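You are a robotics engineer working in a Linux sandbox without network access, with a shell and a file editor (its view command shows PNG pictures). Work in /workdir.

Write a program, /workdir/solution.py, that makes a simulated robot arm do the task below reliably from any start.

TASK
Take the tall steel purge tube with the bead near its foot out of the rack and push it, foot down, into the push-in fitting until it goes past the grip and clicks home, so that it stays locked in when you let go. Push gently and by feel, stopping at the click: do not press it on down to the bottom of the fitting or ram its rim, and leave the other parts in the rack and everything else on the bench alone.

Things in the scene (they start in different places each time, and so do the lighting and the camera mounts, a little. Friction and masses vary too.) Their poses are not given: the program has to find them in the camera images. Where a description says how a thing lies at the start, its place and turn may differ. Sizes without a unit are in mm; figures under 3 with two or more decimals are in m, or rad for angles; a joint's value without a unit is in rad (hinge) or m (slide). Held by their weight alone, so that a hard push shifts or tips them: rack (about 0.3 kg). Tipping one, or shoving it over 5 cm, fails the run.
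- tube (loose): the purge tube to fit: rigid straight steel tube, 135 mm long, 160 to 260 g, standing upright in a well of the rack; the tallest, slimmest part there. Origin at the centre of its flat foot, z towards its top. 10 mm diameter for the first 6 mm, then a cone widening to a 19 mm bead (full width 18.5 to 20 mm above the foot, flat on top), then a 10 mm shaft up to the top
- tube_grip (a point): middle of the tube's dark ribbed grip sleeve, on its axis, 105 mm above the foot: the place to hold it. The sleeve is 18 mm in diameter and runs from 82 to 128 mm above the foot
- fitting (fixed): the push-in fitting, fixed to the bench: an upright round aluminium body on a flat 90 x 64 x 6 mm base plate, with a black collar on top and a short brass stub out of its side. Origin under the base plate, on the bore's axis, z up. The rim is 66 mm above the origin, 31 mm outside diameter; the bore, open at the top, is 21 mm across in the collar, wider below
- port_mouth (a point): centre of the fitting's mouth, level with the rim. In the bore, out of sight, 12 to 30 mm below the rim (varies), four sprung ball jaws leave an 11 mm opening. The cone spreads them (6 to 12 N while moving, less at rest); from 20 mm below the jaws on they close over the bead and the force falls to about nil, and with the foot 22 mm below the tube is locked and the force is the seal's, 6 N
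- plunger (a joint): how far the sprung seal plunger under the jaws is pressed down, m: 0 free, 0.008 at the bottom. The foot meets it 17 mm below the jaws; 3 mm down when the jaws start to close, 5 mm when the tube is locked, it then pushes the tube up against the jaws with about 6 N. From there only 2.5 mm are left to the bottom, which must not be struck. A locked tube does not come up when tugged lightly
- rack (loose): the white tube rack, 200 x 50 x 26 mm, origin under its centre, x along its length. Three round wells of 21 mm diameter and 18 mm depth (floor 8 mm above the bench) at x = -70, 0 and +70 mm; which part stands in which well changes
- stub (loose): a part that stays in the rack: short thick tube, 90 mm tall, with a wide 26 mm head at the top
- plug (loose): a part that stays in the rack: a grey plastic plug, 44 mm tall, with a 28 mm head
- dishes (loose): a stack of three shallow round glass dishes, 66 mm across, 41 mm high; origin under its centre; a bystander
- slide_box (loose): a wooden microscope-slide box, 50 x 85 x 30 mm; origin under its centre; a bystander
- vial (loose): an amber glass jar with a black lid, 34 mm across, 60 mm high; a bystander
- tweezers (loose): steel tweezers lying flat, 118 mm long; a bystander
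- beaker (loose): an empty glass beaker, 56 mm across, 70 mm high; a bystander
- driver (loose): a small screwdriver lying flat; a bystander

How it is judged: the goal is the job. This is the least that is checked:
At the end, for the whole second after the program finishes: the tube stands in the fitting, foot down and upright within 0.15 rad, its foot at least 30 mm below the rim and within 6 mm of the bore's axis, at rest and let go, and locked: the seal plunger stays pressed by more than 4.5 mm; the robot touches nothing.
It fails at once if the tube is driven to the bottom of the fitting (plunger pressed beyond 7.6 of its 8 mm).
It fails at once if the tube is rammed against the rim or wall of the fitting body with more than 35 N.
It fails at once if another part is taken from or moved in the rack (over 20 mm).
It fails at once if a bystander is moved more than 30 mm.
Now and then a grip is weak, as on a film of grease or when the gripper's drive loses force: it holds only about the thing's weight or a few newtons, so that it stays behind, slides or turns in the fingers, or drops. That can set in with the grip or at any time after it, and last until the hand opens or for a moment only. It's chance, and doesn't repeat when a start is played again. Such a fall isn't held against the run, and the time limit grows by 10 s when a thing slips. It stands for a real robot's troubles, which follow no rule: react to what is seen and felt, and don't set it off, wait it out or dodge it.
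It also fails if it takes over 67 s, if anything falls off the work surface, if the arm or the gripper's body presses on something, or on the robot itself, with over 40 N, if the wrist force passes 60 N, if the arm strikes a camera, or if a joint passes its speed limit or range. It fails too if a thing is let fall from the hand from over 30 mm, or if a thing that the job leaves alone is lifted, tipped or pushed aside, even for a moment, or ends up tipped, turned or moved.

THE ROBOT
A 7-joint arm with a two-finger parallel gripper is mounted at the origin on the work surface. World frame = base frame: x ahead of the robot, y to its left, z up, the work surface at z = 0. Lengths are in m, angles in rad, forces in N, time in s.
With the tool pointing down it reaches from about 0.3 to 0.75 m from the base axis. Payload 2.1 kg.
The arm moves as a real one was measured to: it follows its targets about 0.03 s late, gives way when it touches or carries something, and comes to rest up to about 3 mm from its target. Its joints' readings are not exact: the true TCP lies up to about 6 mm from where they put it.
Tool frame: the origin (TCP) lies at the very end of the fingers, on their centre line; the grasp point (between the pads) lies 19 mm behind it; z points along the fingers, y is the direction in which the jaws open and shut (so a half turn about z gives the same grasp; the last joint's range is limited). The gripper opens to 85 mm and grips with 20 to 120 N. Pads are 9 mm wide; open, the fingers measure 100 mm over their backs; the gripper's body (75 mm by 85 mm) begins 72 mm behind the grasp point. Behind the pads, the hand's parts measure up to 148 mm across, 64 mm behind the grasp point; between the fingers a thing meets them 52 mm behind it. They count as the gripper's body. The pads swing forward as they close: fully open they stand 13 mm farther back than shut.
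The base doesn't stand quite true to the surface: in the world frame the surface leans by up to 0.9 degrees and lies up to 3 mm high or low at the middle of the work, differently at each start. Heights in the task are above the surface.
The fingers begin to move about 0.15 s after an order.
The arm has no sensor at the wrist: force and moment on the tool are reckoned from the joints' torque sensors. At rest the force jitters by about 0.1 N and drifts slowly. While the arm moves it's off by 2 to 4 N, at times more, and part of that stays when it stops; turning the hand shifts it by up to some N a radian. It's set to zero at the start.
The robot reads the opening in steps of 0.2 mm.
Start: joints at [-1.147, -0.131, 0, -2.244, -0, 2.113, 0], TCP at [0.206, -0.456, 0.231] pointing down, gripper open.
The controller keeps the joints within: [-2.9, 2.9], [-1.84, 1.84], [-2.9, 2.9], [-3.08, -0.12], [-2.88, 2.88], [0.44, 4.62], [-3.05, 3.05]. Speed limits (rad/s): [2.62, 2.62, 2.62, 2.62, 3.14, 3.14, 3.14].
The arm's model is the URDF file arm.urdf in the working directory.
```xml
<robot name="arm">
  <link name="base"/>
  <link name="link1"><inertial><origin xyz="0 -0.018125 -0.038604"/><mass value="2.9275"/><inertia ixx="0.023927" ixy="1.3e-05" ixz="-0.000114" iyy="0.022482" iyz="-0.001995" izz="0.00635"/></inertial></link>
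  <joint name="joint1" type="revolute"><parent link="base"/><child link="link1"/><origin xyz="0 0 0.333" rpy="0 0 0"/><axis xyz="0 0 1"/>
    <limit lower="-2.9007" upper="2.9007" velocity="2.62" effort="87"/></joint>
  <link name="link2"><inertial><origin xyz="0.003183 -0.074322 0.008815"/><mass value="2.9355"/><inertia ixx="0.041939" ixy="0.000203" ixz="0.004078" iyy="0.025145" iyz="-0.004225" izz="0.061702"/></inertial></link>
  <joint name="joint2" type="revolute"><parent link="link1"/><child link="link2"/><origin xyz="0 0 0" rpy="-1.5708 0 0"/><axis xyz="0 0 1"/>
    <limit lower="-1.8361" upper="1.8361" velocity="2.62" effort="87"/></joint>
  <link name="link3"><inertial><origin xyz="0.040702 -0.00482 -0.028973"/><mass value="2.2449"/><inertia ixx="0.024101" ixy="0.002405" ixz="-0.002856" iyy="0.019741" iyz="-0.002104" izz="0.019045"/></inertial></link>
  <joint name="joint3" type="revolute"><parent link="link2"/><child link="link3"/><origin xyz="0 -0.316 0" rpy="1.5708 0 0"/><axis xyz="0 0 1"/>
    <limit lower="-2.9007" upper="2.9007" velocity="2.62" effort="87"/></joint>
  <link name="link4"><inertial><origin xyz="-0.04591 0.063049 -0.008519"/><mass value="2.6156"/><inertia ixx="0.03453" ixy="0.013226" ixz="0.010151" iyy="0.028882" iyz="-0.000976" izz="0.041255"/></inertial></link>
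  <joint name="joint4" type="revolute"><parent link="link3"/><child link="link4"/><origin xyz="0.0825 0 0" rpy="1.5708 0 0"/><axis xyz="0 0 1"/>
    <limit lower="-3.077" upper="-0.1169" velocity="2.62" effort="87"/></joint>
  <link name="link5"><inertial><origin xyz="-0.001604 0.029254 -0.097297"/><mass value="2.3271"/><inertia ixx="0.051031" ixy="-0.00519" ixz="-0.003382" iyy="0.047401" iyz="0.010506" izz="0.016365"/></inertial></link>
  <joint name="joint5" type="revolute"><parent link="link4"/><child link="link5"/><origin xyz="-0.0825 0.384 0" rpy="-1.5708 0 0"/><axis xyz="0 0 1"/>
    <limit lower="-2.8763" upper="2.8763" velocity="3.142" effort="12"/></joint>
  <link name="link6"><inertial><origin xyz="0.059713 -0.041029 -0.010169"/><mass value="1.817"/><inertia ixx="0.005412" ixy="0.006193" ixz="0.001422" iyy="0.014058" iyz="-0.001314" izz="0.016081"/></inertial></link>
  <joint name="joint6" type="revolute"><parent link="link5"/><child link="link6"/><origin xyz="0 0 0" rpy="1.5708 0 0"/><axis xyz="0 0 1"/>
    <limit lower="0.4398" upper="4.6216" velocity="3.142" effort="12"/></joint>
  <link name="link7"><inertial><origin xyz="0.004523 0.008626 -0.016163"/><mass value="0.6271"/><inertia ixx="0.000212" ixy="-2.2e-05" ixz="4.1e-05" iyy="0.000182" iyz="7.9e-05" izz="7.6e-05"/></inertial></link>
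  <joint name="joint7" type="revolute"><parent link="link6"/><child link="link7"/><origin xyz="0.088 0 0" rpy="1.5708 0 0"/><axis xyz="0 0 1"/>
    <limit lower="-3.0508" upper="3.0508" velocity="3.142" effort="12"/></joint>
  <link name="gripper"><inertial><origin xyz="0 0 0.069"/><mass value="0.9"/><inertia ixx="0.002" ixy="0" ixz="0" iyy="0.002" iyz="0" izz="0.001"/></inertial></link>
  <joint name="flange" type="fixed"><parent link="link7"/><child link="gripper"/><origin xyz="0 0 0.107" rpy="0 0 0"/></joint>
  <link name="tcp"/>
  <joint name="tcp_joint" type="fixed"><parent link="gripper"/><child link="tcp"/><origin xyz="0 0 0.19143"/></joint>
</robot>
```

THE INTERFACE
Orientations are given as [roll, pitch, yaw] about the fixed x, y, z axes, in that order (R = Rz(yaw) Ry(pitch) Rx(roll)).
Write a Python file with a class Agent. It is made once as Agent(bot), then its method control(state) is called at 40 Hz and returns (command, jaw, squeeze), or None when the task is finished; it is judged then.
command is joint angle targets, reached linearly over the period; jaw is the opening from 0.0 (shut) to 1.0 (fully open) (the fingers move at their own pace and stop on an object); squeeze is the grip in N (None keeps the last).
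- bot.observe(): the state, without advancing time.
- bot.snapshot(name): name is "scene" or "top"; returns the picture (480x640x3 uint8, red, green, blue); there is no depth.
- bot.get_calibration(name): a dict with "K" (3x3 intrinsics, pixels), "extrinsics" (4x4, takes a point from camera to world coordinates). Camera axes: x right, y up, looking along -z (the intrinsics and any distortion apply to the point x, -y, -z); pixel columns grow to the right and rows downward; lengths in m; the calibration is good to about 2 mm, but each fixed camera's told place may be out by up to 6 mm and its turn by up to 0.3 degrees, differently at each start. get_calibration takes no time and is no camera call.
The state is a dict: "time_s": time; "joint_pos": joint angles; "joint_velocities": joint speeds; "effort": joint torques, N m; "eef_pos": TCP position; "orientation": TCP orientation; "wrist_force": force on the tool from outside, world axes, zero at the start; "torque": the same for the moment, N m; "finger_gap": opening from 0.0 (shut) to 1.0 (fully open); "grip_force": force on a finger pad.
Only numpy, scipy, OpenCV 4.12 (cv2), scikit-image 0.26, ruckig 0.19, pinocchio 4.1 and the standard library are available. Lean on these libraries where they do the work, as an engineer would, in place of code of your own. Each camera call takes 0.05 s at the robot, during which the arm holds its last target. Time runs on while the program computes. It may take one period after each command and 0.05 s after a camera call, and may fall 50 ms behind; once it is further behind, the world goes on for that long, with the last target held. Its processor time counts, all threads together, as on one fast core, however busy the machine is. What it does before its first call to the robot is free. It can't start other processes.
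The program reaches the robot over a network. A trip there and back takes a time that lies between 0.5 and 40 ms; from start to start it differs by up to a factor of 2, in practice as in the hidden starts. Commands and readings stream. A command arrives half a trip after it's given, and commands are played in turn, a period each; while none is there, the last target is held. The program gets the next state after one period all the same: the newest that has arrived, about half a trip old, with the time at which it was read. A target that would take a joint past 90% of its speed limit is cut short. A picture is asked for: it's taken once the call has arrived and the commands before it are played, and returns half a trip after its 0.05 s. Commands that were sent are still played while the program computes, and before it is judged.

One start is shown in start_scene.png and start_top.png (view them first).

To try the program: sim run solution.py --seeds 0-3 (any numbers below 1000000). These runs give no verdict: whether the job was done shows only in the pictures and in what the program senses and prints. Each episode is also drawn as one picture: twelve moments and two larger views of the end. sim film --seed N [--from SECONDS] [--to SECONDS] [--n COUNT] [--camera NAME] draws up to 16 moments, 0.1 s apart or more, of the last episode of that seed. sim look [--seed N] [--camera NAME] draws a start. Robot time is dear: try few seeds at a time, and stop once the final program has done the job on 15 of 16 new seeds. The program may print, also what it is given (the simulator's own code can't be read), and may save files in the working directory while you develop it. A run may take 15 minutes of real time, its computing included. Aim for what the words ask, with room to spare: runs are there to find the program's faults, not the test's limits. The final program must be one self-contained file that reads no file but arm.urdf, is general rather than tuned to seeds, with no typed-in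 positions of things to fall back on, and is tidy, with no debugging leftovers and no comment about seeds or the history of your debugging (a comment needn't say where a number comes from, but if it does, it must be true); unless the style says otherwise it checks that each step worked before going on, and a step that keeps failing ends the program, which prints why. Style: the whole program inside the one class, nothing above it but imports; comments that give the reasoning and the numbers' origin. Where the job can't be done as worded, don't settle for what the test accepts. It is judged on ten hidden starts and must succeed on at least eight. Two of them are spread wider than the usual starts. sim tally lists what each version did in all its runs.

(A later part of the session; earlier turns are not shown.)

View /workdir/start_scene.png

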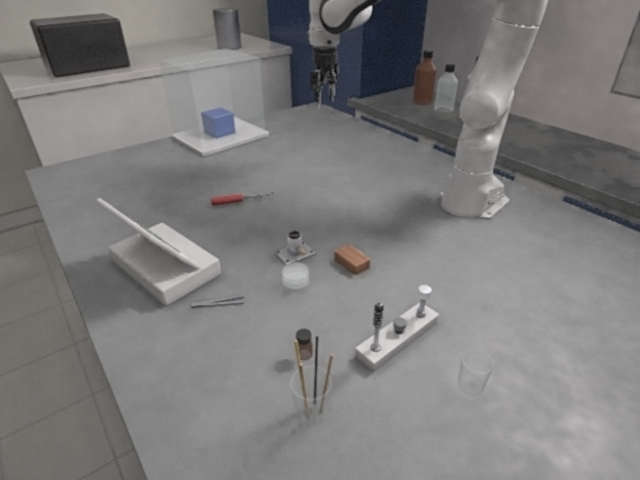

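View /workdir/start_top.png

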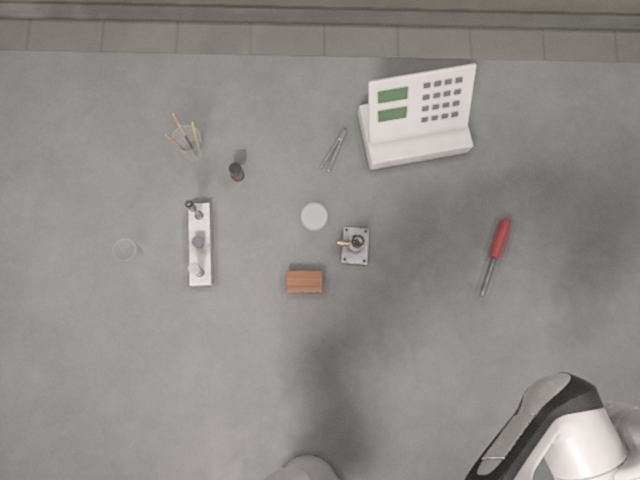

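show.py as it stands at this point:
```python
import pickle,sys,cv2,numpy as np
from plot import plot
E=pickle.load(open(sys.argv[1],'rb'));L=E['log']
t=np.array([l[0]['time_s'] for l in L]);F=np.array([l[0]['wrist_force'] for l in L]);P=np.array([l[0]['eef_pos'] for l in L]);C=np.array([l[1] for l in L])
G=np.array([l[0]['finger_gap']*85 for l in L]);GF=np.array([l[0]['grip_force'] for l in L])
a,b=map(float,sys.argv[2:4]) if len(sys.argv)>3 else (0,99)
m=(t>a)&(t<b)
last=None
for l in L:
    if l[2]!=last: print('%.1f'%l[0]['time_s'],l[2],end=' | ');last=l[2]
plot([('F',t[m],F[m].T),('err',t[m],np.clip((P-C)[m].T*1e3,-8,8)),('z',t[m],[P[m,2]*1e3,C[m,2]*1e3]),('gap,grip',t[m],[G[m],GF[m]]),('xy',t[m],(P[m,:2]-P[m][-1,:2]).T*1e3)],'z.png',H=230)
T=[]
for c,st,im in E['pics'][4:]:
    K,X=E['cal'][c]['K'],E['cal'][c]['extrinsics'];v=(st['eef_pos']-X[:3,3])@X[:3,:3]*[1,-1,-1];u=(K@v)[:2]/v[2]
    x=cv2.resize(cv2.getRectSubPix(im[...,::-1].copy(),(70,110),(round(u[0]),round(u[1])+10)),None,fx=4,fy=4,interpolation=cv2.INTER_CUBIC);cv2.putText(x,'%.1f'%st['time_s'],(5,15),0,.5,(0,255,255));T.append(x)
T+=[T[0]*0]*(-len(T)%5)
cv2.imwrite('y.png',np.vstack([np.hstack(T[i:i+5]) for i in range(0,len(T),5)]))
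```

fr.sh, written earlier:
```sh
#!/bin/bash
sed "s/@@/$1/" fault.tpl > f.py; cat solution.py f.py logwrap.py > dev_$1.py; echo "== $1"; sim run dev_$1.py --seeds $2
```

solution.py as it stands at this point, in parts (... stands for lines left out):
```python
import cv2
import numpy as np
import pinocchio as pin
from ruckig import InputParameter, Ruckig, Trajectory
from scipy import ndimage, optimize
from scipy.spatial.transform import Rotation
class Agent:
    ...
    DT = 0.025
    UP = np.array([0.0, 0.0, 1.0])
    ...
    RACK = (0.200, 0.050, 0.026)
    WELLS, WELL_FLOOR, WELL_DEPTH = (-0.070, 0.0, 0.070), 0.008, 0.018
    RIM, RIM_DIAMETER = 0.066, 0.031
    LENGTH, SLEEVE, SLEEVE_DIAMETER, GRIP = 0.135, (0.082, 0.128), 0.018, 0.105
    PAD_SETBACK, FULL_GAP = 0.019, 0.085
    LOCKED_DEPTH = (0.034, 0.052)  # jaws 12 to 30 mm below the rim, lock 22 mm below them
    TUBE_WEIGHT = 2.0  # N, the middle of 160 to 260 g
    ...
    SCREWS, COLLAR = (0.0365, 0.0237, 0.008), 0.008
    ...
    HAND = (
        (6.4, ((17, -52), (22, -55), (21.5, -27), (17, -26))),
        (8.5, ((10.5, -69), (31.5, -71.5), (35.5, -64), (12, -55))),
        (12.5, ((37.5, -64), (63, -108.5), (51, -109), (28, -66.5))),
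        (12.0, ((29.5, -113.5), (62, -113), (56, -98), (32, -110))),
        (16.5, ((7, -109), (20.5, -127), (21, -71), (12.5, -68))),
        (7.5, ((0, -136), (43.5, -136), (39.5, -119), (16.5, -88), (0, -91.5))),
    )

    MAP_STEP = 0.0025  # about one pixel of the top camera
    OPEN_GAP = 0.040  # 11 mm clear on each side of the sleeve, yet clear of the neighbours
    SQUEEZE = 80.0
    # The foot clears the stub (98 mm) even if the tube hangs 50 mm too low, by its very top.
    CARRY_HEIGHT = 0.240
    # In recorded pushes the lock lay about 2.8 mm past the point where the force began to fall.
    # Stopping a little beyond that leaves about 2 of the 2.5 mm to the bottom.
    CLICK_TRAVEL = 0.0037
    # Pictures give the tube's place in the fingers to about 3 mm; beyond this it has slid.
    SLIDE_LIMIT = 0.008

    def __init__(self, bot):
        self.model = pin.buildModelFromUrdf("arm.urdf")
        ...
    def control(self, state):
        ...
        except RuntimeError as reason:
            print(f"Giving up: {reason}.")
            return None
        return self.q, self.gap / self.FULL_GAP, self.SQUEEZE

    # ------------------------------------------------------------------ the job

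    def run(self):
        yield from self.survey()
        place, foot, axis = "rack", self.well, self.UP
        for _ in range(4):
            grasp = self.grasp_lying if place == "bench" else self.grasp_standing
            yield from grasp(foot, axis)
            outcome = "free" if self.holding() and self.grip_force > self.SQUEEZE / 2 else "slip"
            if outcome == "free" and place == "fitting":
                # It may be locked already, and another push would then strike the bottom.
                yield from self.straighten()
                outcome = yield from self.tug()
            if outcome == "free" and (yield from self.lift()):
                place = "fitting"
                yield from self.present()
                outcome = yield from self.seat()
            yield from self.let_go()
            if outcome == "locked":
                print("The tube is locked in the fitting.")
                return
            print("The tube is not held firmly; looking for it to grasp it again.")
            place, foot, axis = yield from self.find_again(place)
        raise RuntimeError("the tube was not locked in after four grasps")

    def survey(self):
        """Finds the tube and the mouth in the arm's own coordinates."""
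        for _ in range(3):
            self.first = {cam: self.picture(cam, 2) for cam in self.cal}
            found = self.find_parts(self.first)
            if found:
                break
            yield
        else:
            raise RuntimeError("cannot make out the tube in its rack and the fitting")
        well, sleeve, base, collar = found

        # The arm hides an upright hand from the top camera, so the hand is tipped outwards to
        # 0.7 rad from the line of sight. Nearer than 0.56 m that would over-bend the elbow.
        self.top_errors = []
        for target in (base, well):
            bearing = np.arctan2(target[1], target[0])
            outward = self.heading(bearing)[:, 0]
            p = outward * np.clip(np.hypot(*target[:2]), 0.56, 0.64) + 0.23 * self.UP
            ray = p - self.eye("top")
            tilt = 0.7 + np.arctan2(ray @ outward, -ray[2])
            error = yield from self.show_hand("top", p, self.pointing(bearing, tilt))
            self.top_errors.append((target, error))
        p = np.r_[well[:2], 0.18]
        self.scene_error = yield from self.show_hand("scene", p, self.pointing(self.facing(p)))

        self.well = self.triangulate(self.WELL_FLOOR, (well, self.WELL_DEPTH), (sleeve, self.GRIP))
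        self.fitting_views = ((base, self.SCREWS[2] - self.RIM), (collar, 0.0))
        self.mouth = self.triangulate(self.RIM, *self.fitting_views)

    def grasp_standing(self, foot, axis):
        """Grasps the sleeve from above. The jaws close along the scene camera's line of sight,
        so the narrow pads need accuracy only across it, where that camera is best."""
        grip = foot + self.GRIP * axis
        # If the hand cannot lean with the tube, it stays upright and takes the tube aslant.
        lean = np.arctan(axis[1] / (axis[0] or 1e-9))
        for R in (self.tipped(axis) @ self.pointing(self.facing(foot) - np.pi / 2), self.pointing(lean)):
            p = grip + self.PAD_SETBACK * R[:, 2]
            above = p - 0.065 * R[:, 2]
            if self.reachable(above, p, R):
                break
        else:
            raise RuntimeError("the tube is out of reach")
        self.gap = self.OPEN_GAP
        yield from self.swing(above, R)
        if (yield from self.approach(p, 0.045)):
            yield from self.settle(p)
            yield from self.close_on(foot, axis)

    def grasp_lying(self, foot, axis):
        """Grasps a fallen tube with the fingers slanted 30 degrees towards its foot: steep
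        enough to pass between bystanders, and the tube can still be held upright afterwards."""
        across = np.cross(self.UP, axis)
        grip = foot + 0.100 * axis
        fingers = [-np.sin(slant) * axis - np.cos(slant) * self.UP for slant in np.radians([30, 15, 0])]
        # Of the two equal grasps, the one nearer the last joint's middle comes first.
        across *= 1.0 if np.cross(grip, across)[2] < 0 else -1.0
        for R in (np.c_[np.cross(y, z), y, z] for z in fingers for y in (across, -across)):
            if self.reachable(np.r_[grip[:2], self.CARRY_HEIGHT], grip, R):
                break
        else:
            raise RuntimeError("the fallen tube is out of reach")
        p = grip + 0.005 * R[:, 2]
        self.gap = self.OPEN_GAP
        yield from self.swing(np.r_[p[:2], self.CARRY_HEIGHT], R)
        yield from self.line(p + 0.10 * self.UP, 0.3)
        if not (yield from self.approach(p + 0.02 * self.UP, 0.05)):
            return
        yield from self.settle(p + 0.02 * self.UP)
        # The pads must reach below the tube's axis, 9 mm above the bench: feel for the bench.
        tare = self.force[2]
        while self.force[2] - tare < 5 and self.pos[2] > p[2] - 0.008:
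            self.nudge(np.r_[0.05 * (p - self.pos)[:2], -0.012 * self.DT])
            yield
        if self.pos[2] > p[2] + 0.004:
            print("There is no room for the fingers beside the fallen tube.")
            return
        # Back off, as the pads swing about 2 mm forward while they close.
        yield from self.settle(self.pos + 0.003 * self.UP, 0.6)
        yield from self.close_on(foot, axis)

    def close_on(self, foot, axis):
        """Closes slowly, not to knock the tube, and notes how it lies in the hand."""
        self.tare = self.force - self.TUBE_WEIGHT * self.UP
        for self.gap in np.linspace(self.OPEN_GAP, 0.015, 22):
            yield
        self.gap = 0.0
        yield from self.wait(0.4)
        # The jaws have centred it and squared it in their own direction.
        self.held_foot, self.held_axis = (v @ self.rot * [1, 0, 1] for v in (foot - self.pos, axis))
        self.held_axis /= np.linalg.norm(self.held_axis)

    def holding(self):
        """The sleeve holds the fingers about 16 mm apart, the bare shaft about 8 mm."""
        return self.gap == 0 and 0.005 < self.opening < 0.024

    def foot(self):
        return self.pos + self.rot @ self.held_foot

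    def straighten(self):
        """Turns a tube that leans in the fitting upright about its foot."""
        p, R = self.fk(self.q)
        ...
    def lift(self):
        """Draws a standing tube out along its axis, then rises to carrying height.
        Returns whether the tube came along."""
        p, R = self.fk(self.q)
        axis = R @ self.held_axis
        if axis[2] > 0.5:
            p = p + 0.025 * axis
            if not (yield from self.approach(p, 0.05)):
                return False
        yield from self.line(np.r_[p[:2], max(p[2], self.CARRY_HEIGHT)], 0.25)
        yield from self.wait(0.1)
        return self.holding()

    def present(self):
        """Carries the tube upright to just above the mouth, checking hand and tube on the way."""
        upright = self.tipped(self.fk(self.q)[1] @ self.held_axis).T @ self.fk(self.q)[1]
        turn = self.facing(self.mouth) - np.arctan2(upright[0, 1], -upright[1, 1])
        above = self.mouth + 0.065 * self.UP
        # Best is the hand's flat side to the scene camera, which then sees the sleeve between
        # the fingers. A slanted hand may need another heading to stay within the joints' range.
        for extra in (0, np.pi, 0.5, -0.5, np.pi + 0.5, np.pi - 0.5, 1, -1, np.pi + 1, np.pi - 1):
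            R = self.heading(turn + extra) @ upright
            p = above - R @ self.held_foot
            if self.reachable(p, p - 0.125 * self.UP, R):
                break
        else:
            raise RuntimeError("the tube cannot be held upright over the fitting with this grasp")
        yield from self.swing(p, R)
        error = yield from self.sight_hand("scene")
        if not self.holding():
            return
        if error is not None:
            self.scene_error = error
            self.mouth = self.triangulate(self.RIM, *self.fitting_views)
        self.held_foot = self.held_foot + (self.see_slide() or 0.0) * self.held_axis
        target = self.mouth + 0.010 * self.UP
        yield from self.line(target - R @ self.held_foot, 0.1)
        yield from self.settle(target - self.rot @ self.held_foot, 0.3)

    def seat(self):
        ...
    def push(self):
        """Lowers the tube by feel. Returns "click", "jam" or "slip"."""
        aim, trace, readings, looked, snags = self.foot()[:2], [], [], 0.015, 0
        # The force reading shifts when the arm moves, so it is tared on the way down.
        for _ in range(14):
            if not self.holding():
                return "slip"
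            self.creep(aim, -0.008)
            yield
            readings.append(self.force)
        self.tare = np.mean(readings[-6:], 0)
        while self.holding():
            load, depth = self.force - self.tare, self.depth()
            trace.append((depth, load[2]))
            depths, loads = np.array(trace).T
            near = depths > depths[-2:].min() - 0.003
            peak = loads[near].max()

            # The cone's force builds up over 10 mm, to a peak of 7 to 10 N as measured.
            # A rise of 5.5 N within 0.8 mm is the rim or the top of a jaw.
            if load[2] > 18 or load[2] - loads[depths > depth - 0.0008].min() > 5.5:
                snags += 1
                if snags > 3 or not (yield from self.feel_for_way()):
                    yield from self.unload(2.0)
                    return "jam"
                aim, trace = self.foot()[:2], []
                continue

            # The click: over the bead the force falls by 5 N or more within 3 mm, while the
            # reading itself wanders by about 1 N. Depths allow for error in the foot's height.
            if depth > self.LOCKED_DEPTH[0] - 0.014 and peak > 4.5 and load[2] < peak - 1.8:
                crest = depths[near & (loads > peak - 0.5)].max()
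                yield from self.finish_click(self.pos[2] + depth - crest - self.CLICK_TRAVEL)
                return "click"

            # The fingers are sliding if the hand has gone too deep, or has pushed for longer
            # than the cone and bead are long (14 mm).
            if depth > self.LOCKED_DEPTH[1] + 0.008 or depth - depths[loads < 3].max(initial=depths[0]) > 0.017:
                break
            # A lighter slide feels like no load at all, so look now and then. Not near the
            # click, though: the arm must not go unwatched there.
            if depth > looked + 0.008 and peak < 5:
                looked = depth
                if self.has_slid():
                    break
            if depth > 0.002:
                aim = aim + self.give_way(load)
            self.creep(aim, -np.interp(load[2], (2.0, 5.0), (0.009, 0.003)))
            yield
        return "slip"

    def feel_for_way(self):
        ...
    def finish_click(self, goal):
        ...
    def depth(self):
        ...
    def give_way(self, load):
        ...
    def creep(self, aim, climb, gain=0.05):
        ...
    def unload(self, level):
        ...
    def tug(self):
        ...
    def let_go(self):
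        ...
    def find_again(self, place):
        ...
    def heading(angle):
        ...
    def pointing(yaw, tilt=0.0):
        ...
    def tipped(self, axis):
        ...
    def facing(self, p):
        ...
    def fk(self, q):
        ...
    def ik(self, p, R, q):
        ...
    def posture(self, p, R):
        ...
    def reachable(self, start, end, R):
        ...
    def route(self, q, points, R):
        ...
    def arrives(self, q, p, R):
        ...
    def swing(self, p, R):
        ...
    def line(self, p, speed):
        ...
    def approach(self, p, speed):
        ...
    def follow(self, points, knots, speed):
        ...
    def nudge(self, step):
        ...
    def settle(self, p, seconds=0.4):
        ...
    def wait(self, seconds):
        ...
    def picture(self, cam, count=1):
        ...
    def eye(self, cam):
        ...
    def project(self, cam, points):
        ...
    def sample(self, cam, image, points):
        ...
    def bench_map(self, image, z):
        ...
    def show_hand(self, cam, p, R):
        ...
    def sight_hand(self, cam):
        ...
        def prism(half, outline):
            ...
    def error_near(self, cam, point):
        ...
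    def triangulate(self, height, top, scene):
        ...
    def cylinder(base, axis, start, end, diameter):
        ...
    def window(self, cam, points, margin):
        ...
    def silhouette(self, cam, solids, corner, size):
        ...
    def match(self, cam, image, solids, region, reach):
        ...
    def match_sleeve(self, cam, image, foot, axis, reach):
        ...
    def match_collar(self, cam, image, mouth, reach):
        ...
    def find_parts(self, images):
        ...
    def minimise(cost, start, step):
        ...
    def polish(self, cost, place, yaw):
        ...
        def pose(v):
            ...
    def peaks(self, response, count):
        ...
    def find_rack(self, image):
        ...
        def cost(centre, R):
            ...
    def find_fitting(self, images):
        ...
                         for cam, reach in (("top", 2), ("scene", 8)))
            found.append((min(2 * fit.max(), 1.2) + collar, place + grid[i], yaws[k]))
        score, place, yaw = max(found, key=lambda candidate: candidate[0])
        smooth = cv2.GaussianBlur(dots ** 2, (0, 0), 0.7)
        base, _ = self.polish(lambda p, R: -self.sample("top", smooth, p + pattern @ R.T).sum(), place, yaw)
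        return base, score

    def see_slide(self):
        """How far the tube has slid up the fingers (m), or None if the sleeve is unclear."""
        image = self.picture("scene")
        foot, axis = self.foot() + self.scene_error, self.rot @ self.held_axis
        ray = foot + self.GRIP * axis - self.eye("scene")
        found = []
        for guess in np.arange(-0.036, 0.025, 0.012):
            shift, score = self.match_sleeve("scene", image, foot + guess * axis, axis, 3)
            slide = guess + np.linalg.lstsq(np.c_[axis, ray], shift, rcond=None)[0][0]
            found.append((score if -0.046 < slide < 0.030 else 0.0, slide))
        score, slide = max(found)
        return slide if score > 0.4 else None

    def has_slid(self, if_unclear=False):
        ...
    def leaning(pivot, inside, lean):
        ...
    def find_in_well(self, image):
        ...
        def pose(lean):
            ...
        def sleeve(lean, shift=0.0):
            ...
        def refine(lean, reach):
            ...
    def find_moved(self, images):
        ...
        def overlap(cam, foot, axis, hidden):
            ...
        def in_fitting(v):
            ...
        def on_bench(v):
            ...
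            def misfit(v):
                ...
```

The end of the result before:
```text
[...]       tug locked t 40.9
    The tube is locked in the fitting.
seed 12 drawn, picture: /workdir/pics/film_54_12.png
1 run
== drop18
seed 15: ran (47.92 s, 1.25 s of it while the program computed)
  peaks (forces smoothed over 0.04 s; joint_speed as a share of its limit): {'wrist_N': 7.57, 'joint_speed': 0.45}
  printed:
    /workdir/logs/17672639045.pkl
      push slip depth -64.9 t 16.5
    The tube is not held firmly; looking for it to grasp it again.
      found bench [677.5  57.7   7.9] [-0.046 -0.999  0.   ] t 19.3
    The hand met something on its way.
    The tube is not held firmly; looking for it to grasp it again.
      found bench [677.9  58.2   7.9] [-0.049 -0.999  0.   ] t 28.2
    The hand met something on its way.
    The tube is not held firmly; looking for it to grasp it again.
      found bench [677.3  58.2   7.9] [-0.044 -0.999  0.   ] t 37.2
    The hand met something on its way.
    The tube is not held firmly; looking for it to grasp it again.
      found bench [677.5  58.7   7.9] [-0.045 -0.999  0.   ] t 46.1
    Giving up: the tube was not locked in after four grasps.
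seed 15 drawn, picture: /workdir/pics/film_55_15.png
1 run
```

```bash
cd /workdir; python show.py logs/17460872515.pkl 13 46; cp z.png z2.png; cp y.png y2.png;  python show.py logs/17672639045.pkl 19 28
```

View /workdir/pics/film_52_13.png

View /workdir/z2.png

View /workdir/pics/film_55_15.png

View /workdir/z.png

```text
0.0 run/survey/show_hand/swing/follow | 2.8 run/survey/show_hand/sight_hand/wait | 3.1 run/survey/show_hand/swing/follow | 4.3 run/survey/show_hand/sight_hand/wait | 4.6 run/survey/show_hand/swing/follow | 6.4 run/survey/show_hand/sight_hand/wait | 6.7 run/grasp_standing/swing/follow | 8.3 run/grasp_standing/approach | 10.2 run/grasp_standing/settle/wait | 10.4 run/grasp_standing/settle | 10.8 run/grasp_standing/close_on | 11.3 run/grasp_standing/close_on/wait | 11.7 run/let_go/wait | 12.2 run/let_go/line/follow | 13.3 run/find_again/find_again/wait | 13.6 run/grasp_standing/swing/follow | 14.5 run/grasp_standing/approach | 16.4 run/grasp_standing/settle/wait | 16.6 run/grasp_standing/settle | 17.0 run/grasp_standing/close_on | 17.5 run/grasp_standing/close_on/wait | 17.9 run/lift/approach | 18.9 run/lift/line/follow | 19.9 run/lift/wait | 20.0 run/let_go/wait | 20.5 run/find_again/find_again/wait | 20.8 run/grasp_standing/swing/follow | 21.7 run/grasp_standing/approach | 23.6 run/grasp_standing/settle/wait | 23.7 run/grasp_standing/settle | 24.1 run/grasp_standing/close_on | 24.7 run/grasp_standing/close_on/wait | 25.1 run/let_go/wait | 25.5 run/let_go/line/follow | 26.7 run/find_again/find_again/wait | 27.0 run/grasp_standing/swing/follow | 27.9 run/grasp_standing/approach | 29.8 run/grasp_standing/settle/wait | 29.9 run/grasp_standing/settle | 30.3 run/grasp_standing/close_on | 30.9 run/grasp_standing/close_on/wait | 31.3 run/lift/approach | 32.2 run/lift/line/follow | 33.3 run/lift/wait | 33.4 run/present/present/swing/follow | 35.4 run/present/present/sight_hand/wait | 35.7 run/present/present/line/follow | 36.9 run/present/present/settle/wait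 | 37.0 run/present/present/settle | 37.3 run/seat/push/push | 41.7 run/seat/push/push/feel_for_way/feel_for_way/unload | 42.0 run/seat/push/push/feel_for_way/feel_for_way | 42.8 run/let_go/wait | 43.4 run/let_go/line/follow | 44.2 run/find_again/find_again/swing/follow | 46.8 run/find_again/find_again/wait | 47.1 run | 0.0 run/survey/show_hand/swing/follow | 2.5 run/survey/show_hand/sight_hand/wait | 2.8 run/survey/show_hand/swing/follow | 4.3 run/survey/show_hand/sight_hand/wait | 4.6 run/survey/show_hand/swing/follow | 6.6 run/survey/show_hand/sight_hand/wait | 6.9 run/grasp_standing/swing/follow | 8.5 run/grasp_standing/approach | 10.4 run/grasp_standing/settle/wait | 10.5 run/grasp_standing/settle | 10.9 run/grasp_standing/close_on | 11.5 run/grasp_standing/close_on/wait | 11.9 run/lift/approach | 12.8 run/lift/line/follow | 13.8 run/lift/wait | 13.9 run/present/present/swing/follow | 16.2 run/present/present/sight_hand/wait | 16.5 run/let_go/wait | 17.0 run/let_go/line/follow | 17.4 run/find_again/find_again/swing/follow | 19.0 run/find_again/find_again/wait | 19.3 run/grasp_lying/swing/follow | 21.7 run/grasp_lying/line/follow | 22.6 run/grasp_lying/approach | 24.1 run/let_go/wait | 24.6 run/let_go/line/follow | 25.9 run/find_again/find_again/swing/follow | 27.9 run/find_again/find_again/wait | 28.2 run/grasp_lying/swing/follow | 30.7 run/grasp_lying/line/follow | 31.6 run/grasp_lying/approach | 33.1 run/let_go/wait | 33.5 run/let_go/line/follow | 34.9 run/find_again/find_again/swing/follow | 36.9 run/find_again/find_again/wait | 37.2 run/grasp_lying/swing/follow | 39.6 run/grasp_lying/line/follow | 40.5 run/grasp_lying/approach | 42.0 run/let_go/wait | 42.5 run/let_go/line/follow | 43.8 run/find_again/find_again/swing/follow | 45.8 run/find_again/find_again/wait | 46.1 run |
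```

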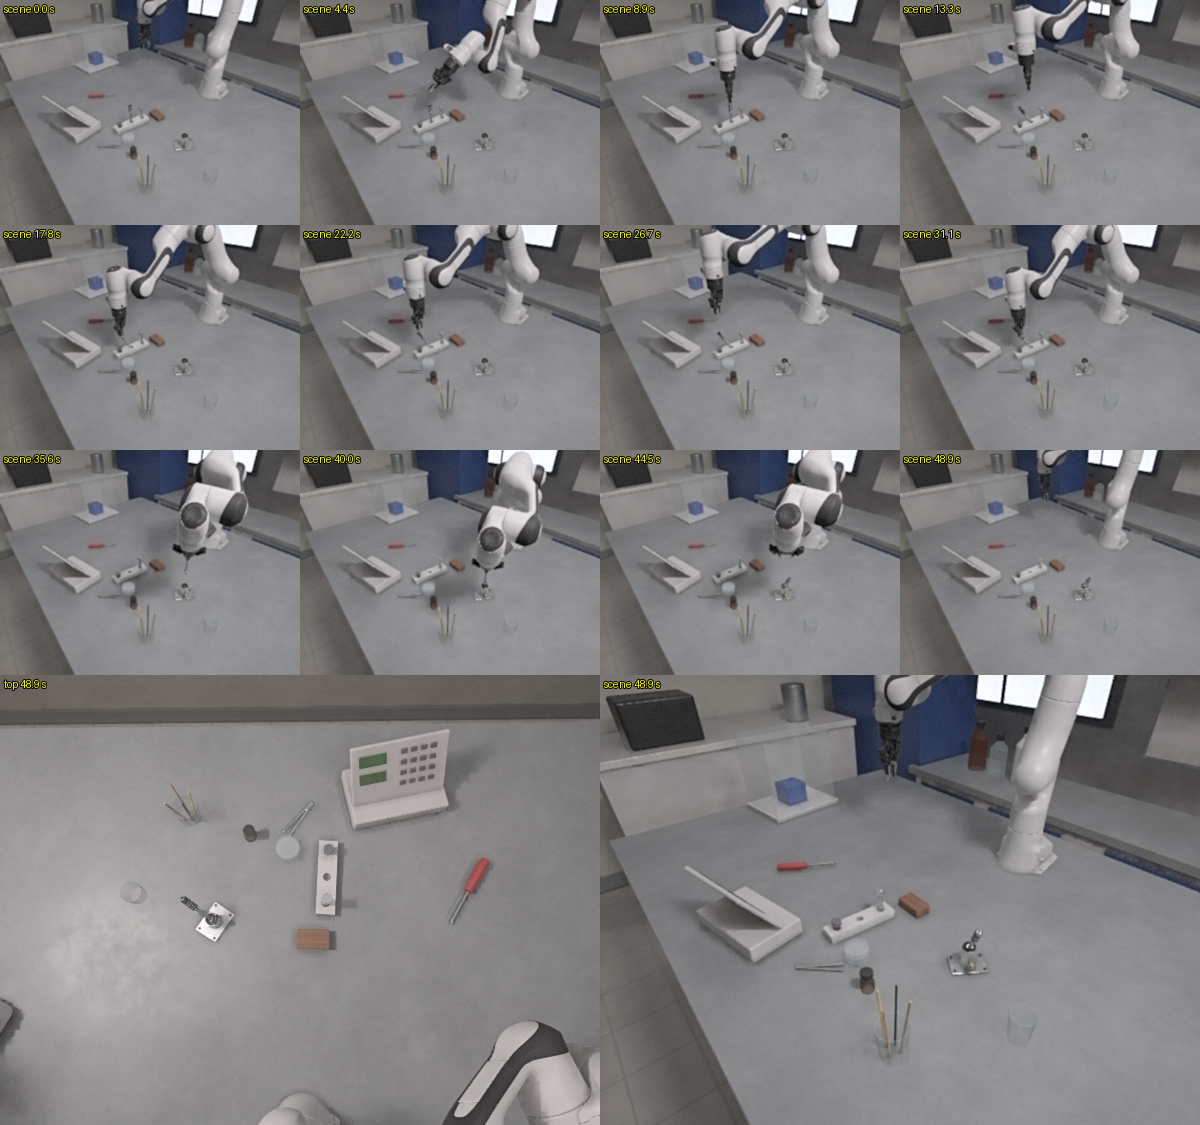

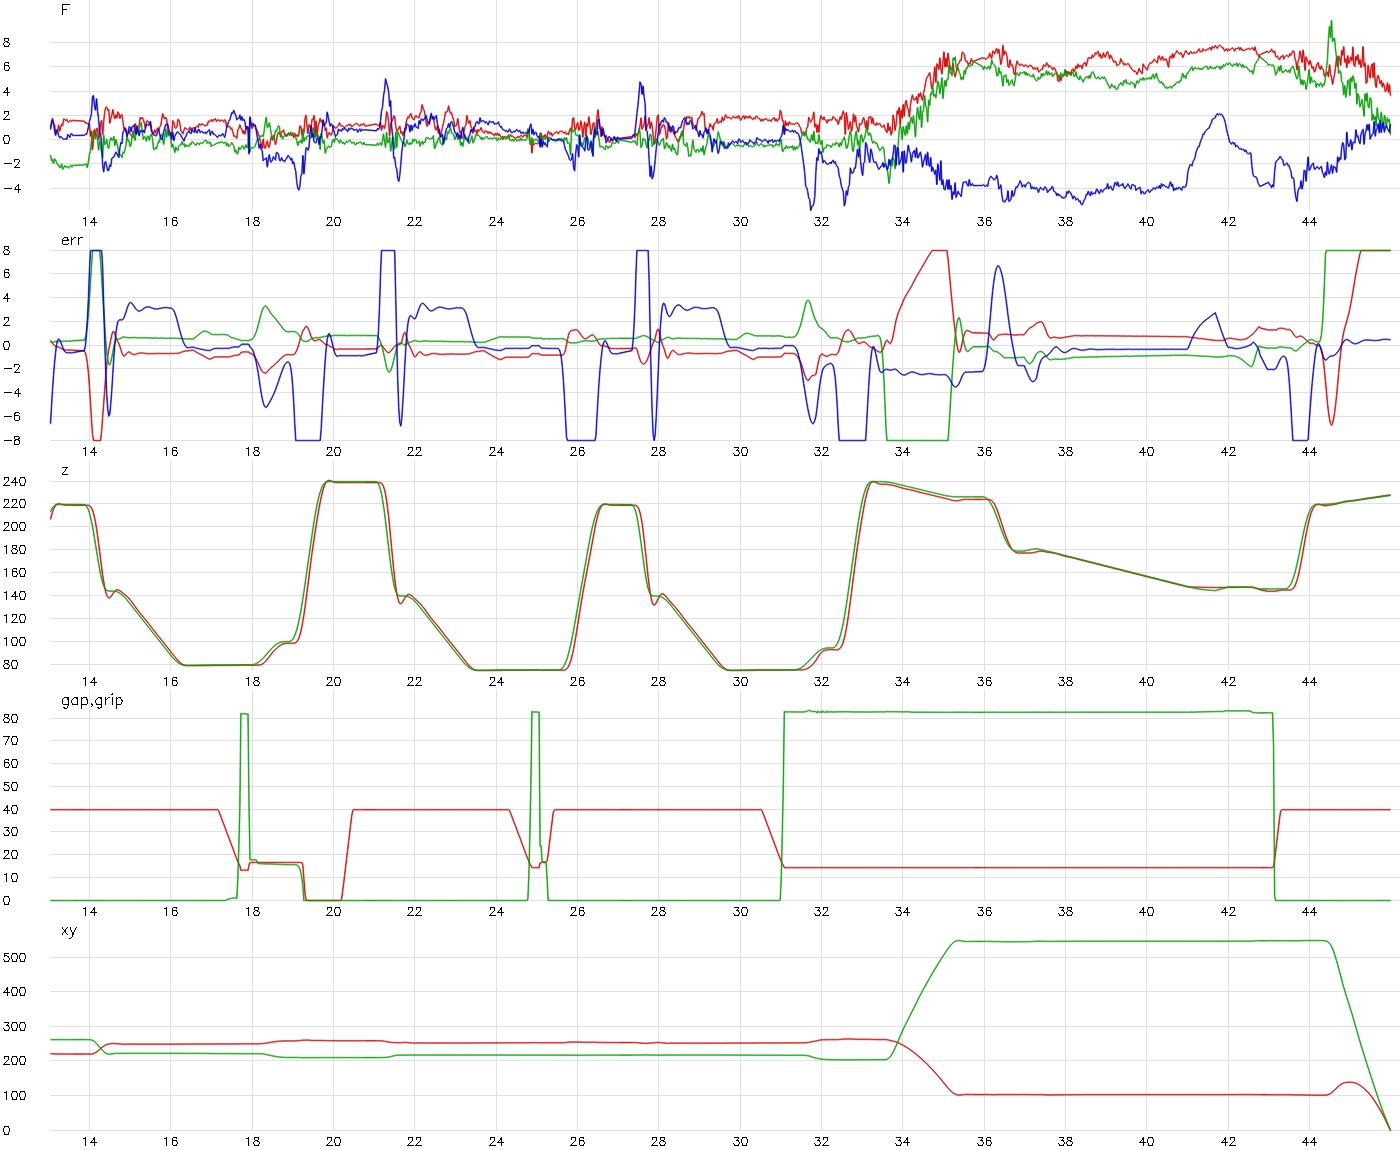

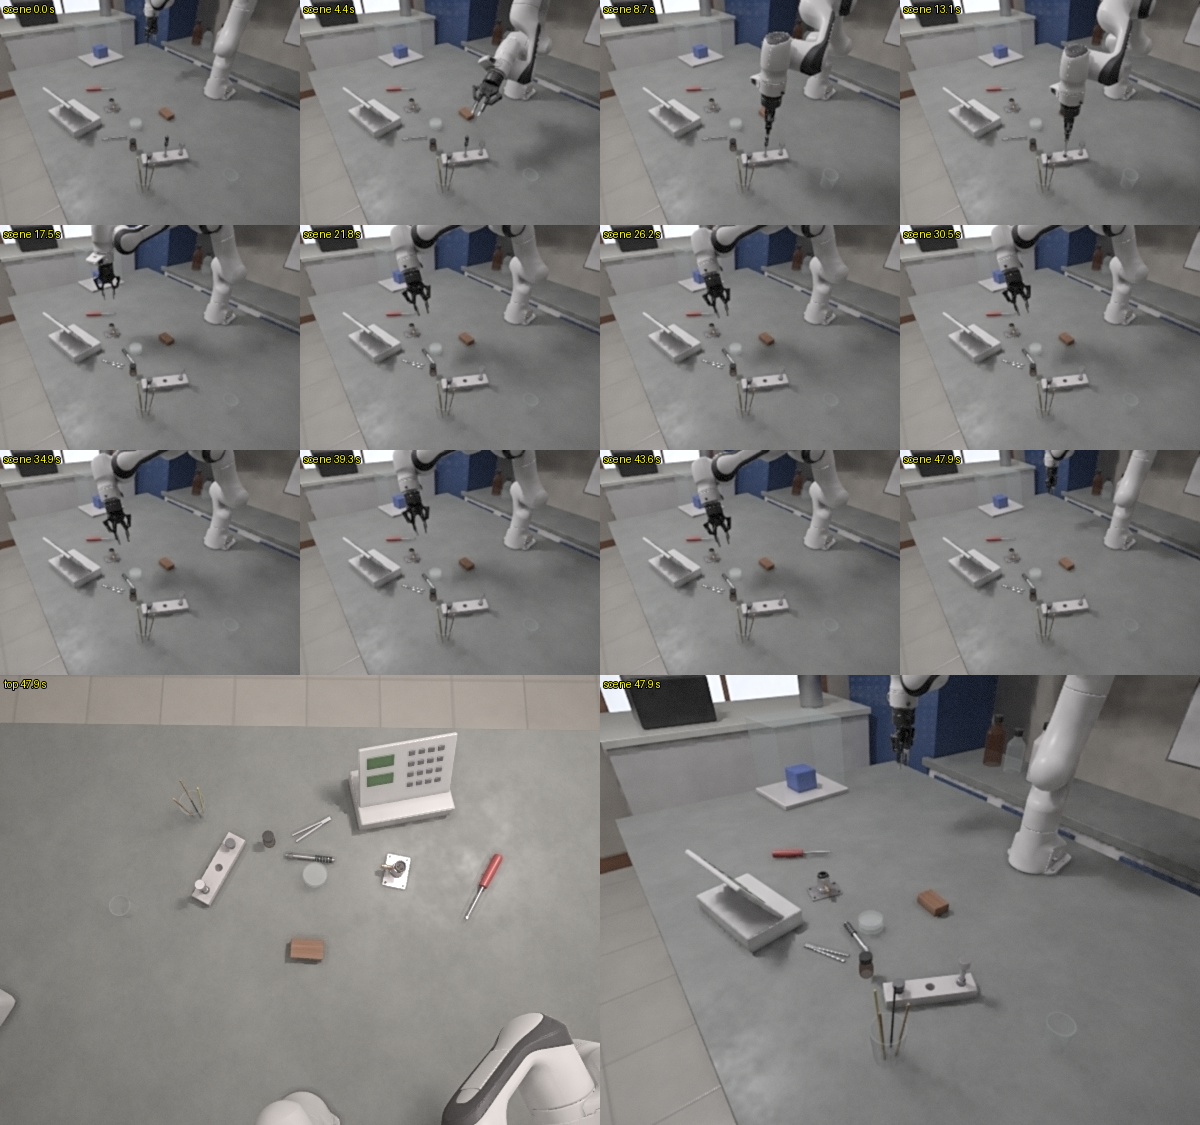

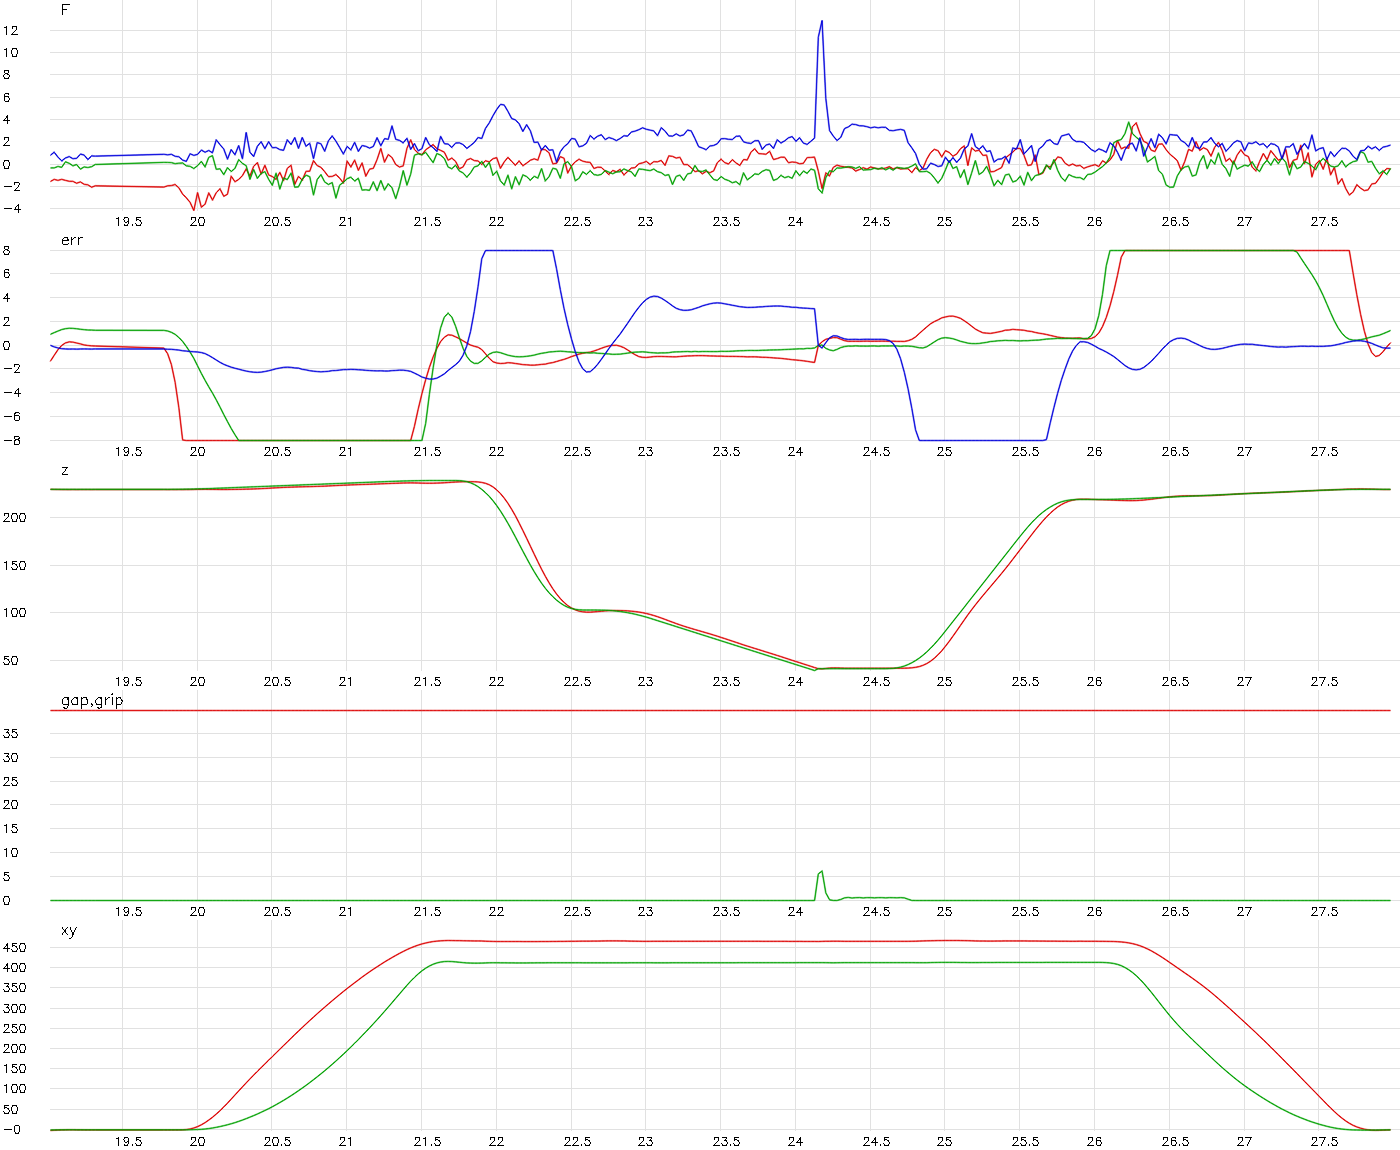

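```bash
cd /workdir; python - <<'E'
s=open('solution.py').read()
def rep(a,b):
    global s
    assert a in s,a
    s=s.replace(a,b)
def between(a,b,new):
    global s
    i=s.index(a);j=s.index(b,i);s=s[:i]+new+s[j:]
between("    def run(self)","    def survey",'''    def run(self):
        yield from self.survey()
        place, foot, axis = "rack", self.well, self.UP
        for attempt in range(5):
            if attempt:
                print("No firm hold on the tube; looking for it to grasp it again.")
                place, foot, axis = yield from self.find_again(place)
            grasp = self.grasp_lying if place == "bench" else self.grasp_standing
            yield from grasp(foot, axis)
            outcome = "free" if self.firm() else "slip"
            if outcome == "free" and place == "fitting":
                # It may be locked already, and another push would then strike the bottom.
                yield from self.straighten()
                outcome = yield from self.tug()
            if outcome == "free" and (yield from self.lift()):
                place = "fitting"
                yield from self.present()
                outcome = yield from self.seat()
            yield from self.let_go()
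            if outcome == "locked":
                print("The tube is locked in the fitting.")
                return
        raise RuntimeError("the tube was not locked in after five grasps")

''')
rep("        lean = np.arctan(axis[1] / (axis[0] or 1e-9))\n","        lean = (np.arctan2(axis[1], axis[0]) + np.pi / 2) % np.pi - np.pi / 2\n")
between("        p = grip + 0.005 * R[:, 2]","    def close_on",'''        self.gap = self.OPEN_GAP
        yield from self.swing(np.r_[grip[:2], self.CARRY_HEIGHT], R)
        # Something may stand beside the sleeve, so either end of it is tried next.
        for along in (0.0, 0.020, -0.014):
            p = grip + along * axis + 0.005 * R[:, 2]
            yield from self.line(np.r_[self.fk(self.q)[0][:2], 0.11], 0.25)
            yield from self.line(np.r_[p[:2], 0.11], 0.1)
            if (yield from self.touch_bench(p)):
                yield from self.close_on(foot, axis)
                return
        yield from self.let_go()
        raise RuntimeError("there is no room for the fingers beside the fallen tube")

    def touch_bench(self, p):
        """Feels for the bench under p, as the pads must reach below the tube's axis, which is
        only 9 mm above it. Returns False if the fingers land on something else."""
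        if not (yield from self.approach(p + 0.016 * self.UP, 0.05)):
            return False
        yield from self.wait(0.15)
        tare = self.force[2]
        while self.force[2] - tare < 5 and self.pos[2] > p[2] - 0.010:
            self.nudge(np.r_[0.05 * (p - self.pos)[:2], -0.012 * self.DT])
            yield
        if self.pos[2] > p[2] + 0.004:
            return False
        # Back off, as the pads swing about 2 mm forward while they close.
        yield from self.settle(self.pos + 0.003 * self.UP, 0.6)
        return True

''')
rep("        self.gap = 0.0\n        yield from self.wait(0.4)","        self.gap = 0.0\n        yield from self.wait(0.5)")
rep('''    def foot(self):''','''    def firm(self):
        return self.holding() and self.grip_force > self.SQUEEZE / 2

    def foot(self):''')
rep('''            p = p + 0.025 * axis
            if not (yield from self.approach(p, 0.05)):
                return False
''','''            if not (yield from self.approach(p + 0.025 * axis, 0.05)):
                return False
            if not self.firm():  # back into the hole, rather than carry it in a failing grip
                yield from self.approach(p, 0.04)
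                return False
            p = p + 0.025 * axis
''')
between("        # Best is the hand's flat side","        yield from self.swing(p, R)\n        error",'''        # Best is the hand's flat side to the scene camera, which then sees the sleeve between
        # the fingers. A slanted hand may need another heading to stay within the joints' range.
        turns = [self.heading(turn + aside + half) @ upright
                 for aside in (0, 0.5, -0.5, 1, -1, np.pi / 2) for half in (0, np.pi)]
        for R in sorted(turns, key=lambda R: not self.sleeve_in_view(above, R)):
            p = above - R @ self.held_foot
            if self.reachable(p, p - 0.125 * self.UP, R):
                break
        else:
            raise RuntimeError("the tube cannot be held upright over the fitting with this grasp")
''')
rep('''    def see_slide(self):
        """How far the tube has slid up the fingers (m), or None if the sleeve is unclear."""
''','''    def sleeve_in_view(self, p, R):
        """Whether the scene camera sees the held sleeve past the fingers and the hand's body."""
        ray = p - self.eye("scene")
        _, across, along = ray @ R / np.linalg.norm(ray)
        return abs(across) < 0.5 and along < 0.8

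    def see_slide(self):
        """How far the tube has slid up the fingers (m), or None if the sleeve is unclear."""
        if not self.sleeve_in_view(self.pos, self.rot):
            return None
''')
between("            # The click: over the bead","                crest =",'''            # The click: over the bead the force falls by 5 N or more within 3 mm, while the
            # reading itself wanders by about 1 N. A foot slipping off an edge feels alike, but
            # has no loaded run up the cone before it and is too shallow for a lock.
            run_up = loads[~near & (depths > depth - 0.006)]
            plausible = depth > self.LOCKED_DEPTH[0] - 0.006 or (len(run_up) and run_up.mean() > 2)
            if plausible and peak > 4.5 and load[2] < peak - 1.8:
''')
rep('''    # Stopping a little beyond that leaves about 2 of the 2.5 mm to the bottom.''','''    # Stopping 0.9 mm beyond that makes sure of it and leaves about 2 mm to the bottom.''')
open('solution.py','w').write(s)
E
./fr.sh lean 13; ./fr.sh drop18 15; ./fr.sh drop40 16
```

```text
== lean
seed 13: ran (37.39 s, 0.82 s of it while the program computed)
  peaks (forces smoothed over 0.04 s; joint_speed as a share of its limit): {'wrist_N': 7.19, 'joint_speed': 0.46}
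  printed:
    /workdir/logs/17773497161.pkl
    No firm hold on the tube; looking for it to grasp it again.
      found rack [617.6 -65.4   9.1] [-0.007 -0.005  1.   ] t 13.8
      push click depth 39.2 t 32.7
      tug locked t 34.7
    The tube is locked in the fitting.
seed 13 drawn, picture: /workdir/pics/film_56_13.png
1 run
== drop18
seed 15: ran (55.8 s, 0.99 s of it while the program computed)
  peaks (forces smoothed over 0.04 s; joint_speed as a share of its limit): {'wrist_N': 7.5, 'joint_speed': 0.46}
  printed:
    /workdir/logs/17815221638.pkl
      push slip depth -64.9 t 16.6
    No firm hold on the tube; looking for it to grasp it again.
      found bench [682.1  55.7   7.9] [-0.084 -0.996  0.   ] t 19.4
    The hand met something on its way.
      snag at depth 4.4 40.5
    The foot has met an edge; feeling for the way in.
      way True 42.8
      push click depth 48.5 t 51.2
      tug locked t 53.2
    The tube is locked in the fitting.
seed 15 drawn, picture: /workdir/pics/film_57_15.png
1 run
== drop40
seed 16: ran (47.51 s, 0.92 s of it while the program computed)
  peaks (forces smoothed over 0.04 s; joint_speed as a share of its limit): {'wrist_N': 5.84, 'joint_speed': 0.45}
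  printed:
    /workdir/logs/17871696445.pkl
      push slip depth -10.2 t 17.2
    No firm hold on the tube; looking for it to grasp it again.
      found fitting [470.5 119.5  55.9] [ 0.429 -0.442  0.788] t 20.5
      tug free t 30.7
      push click depth 42.6 t 43.5
      tug locked t 44.8
    The tube is locked in the fitting.
seed 16 drawn, picture: /workdir/pics/film_58_16.png
1 run
```

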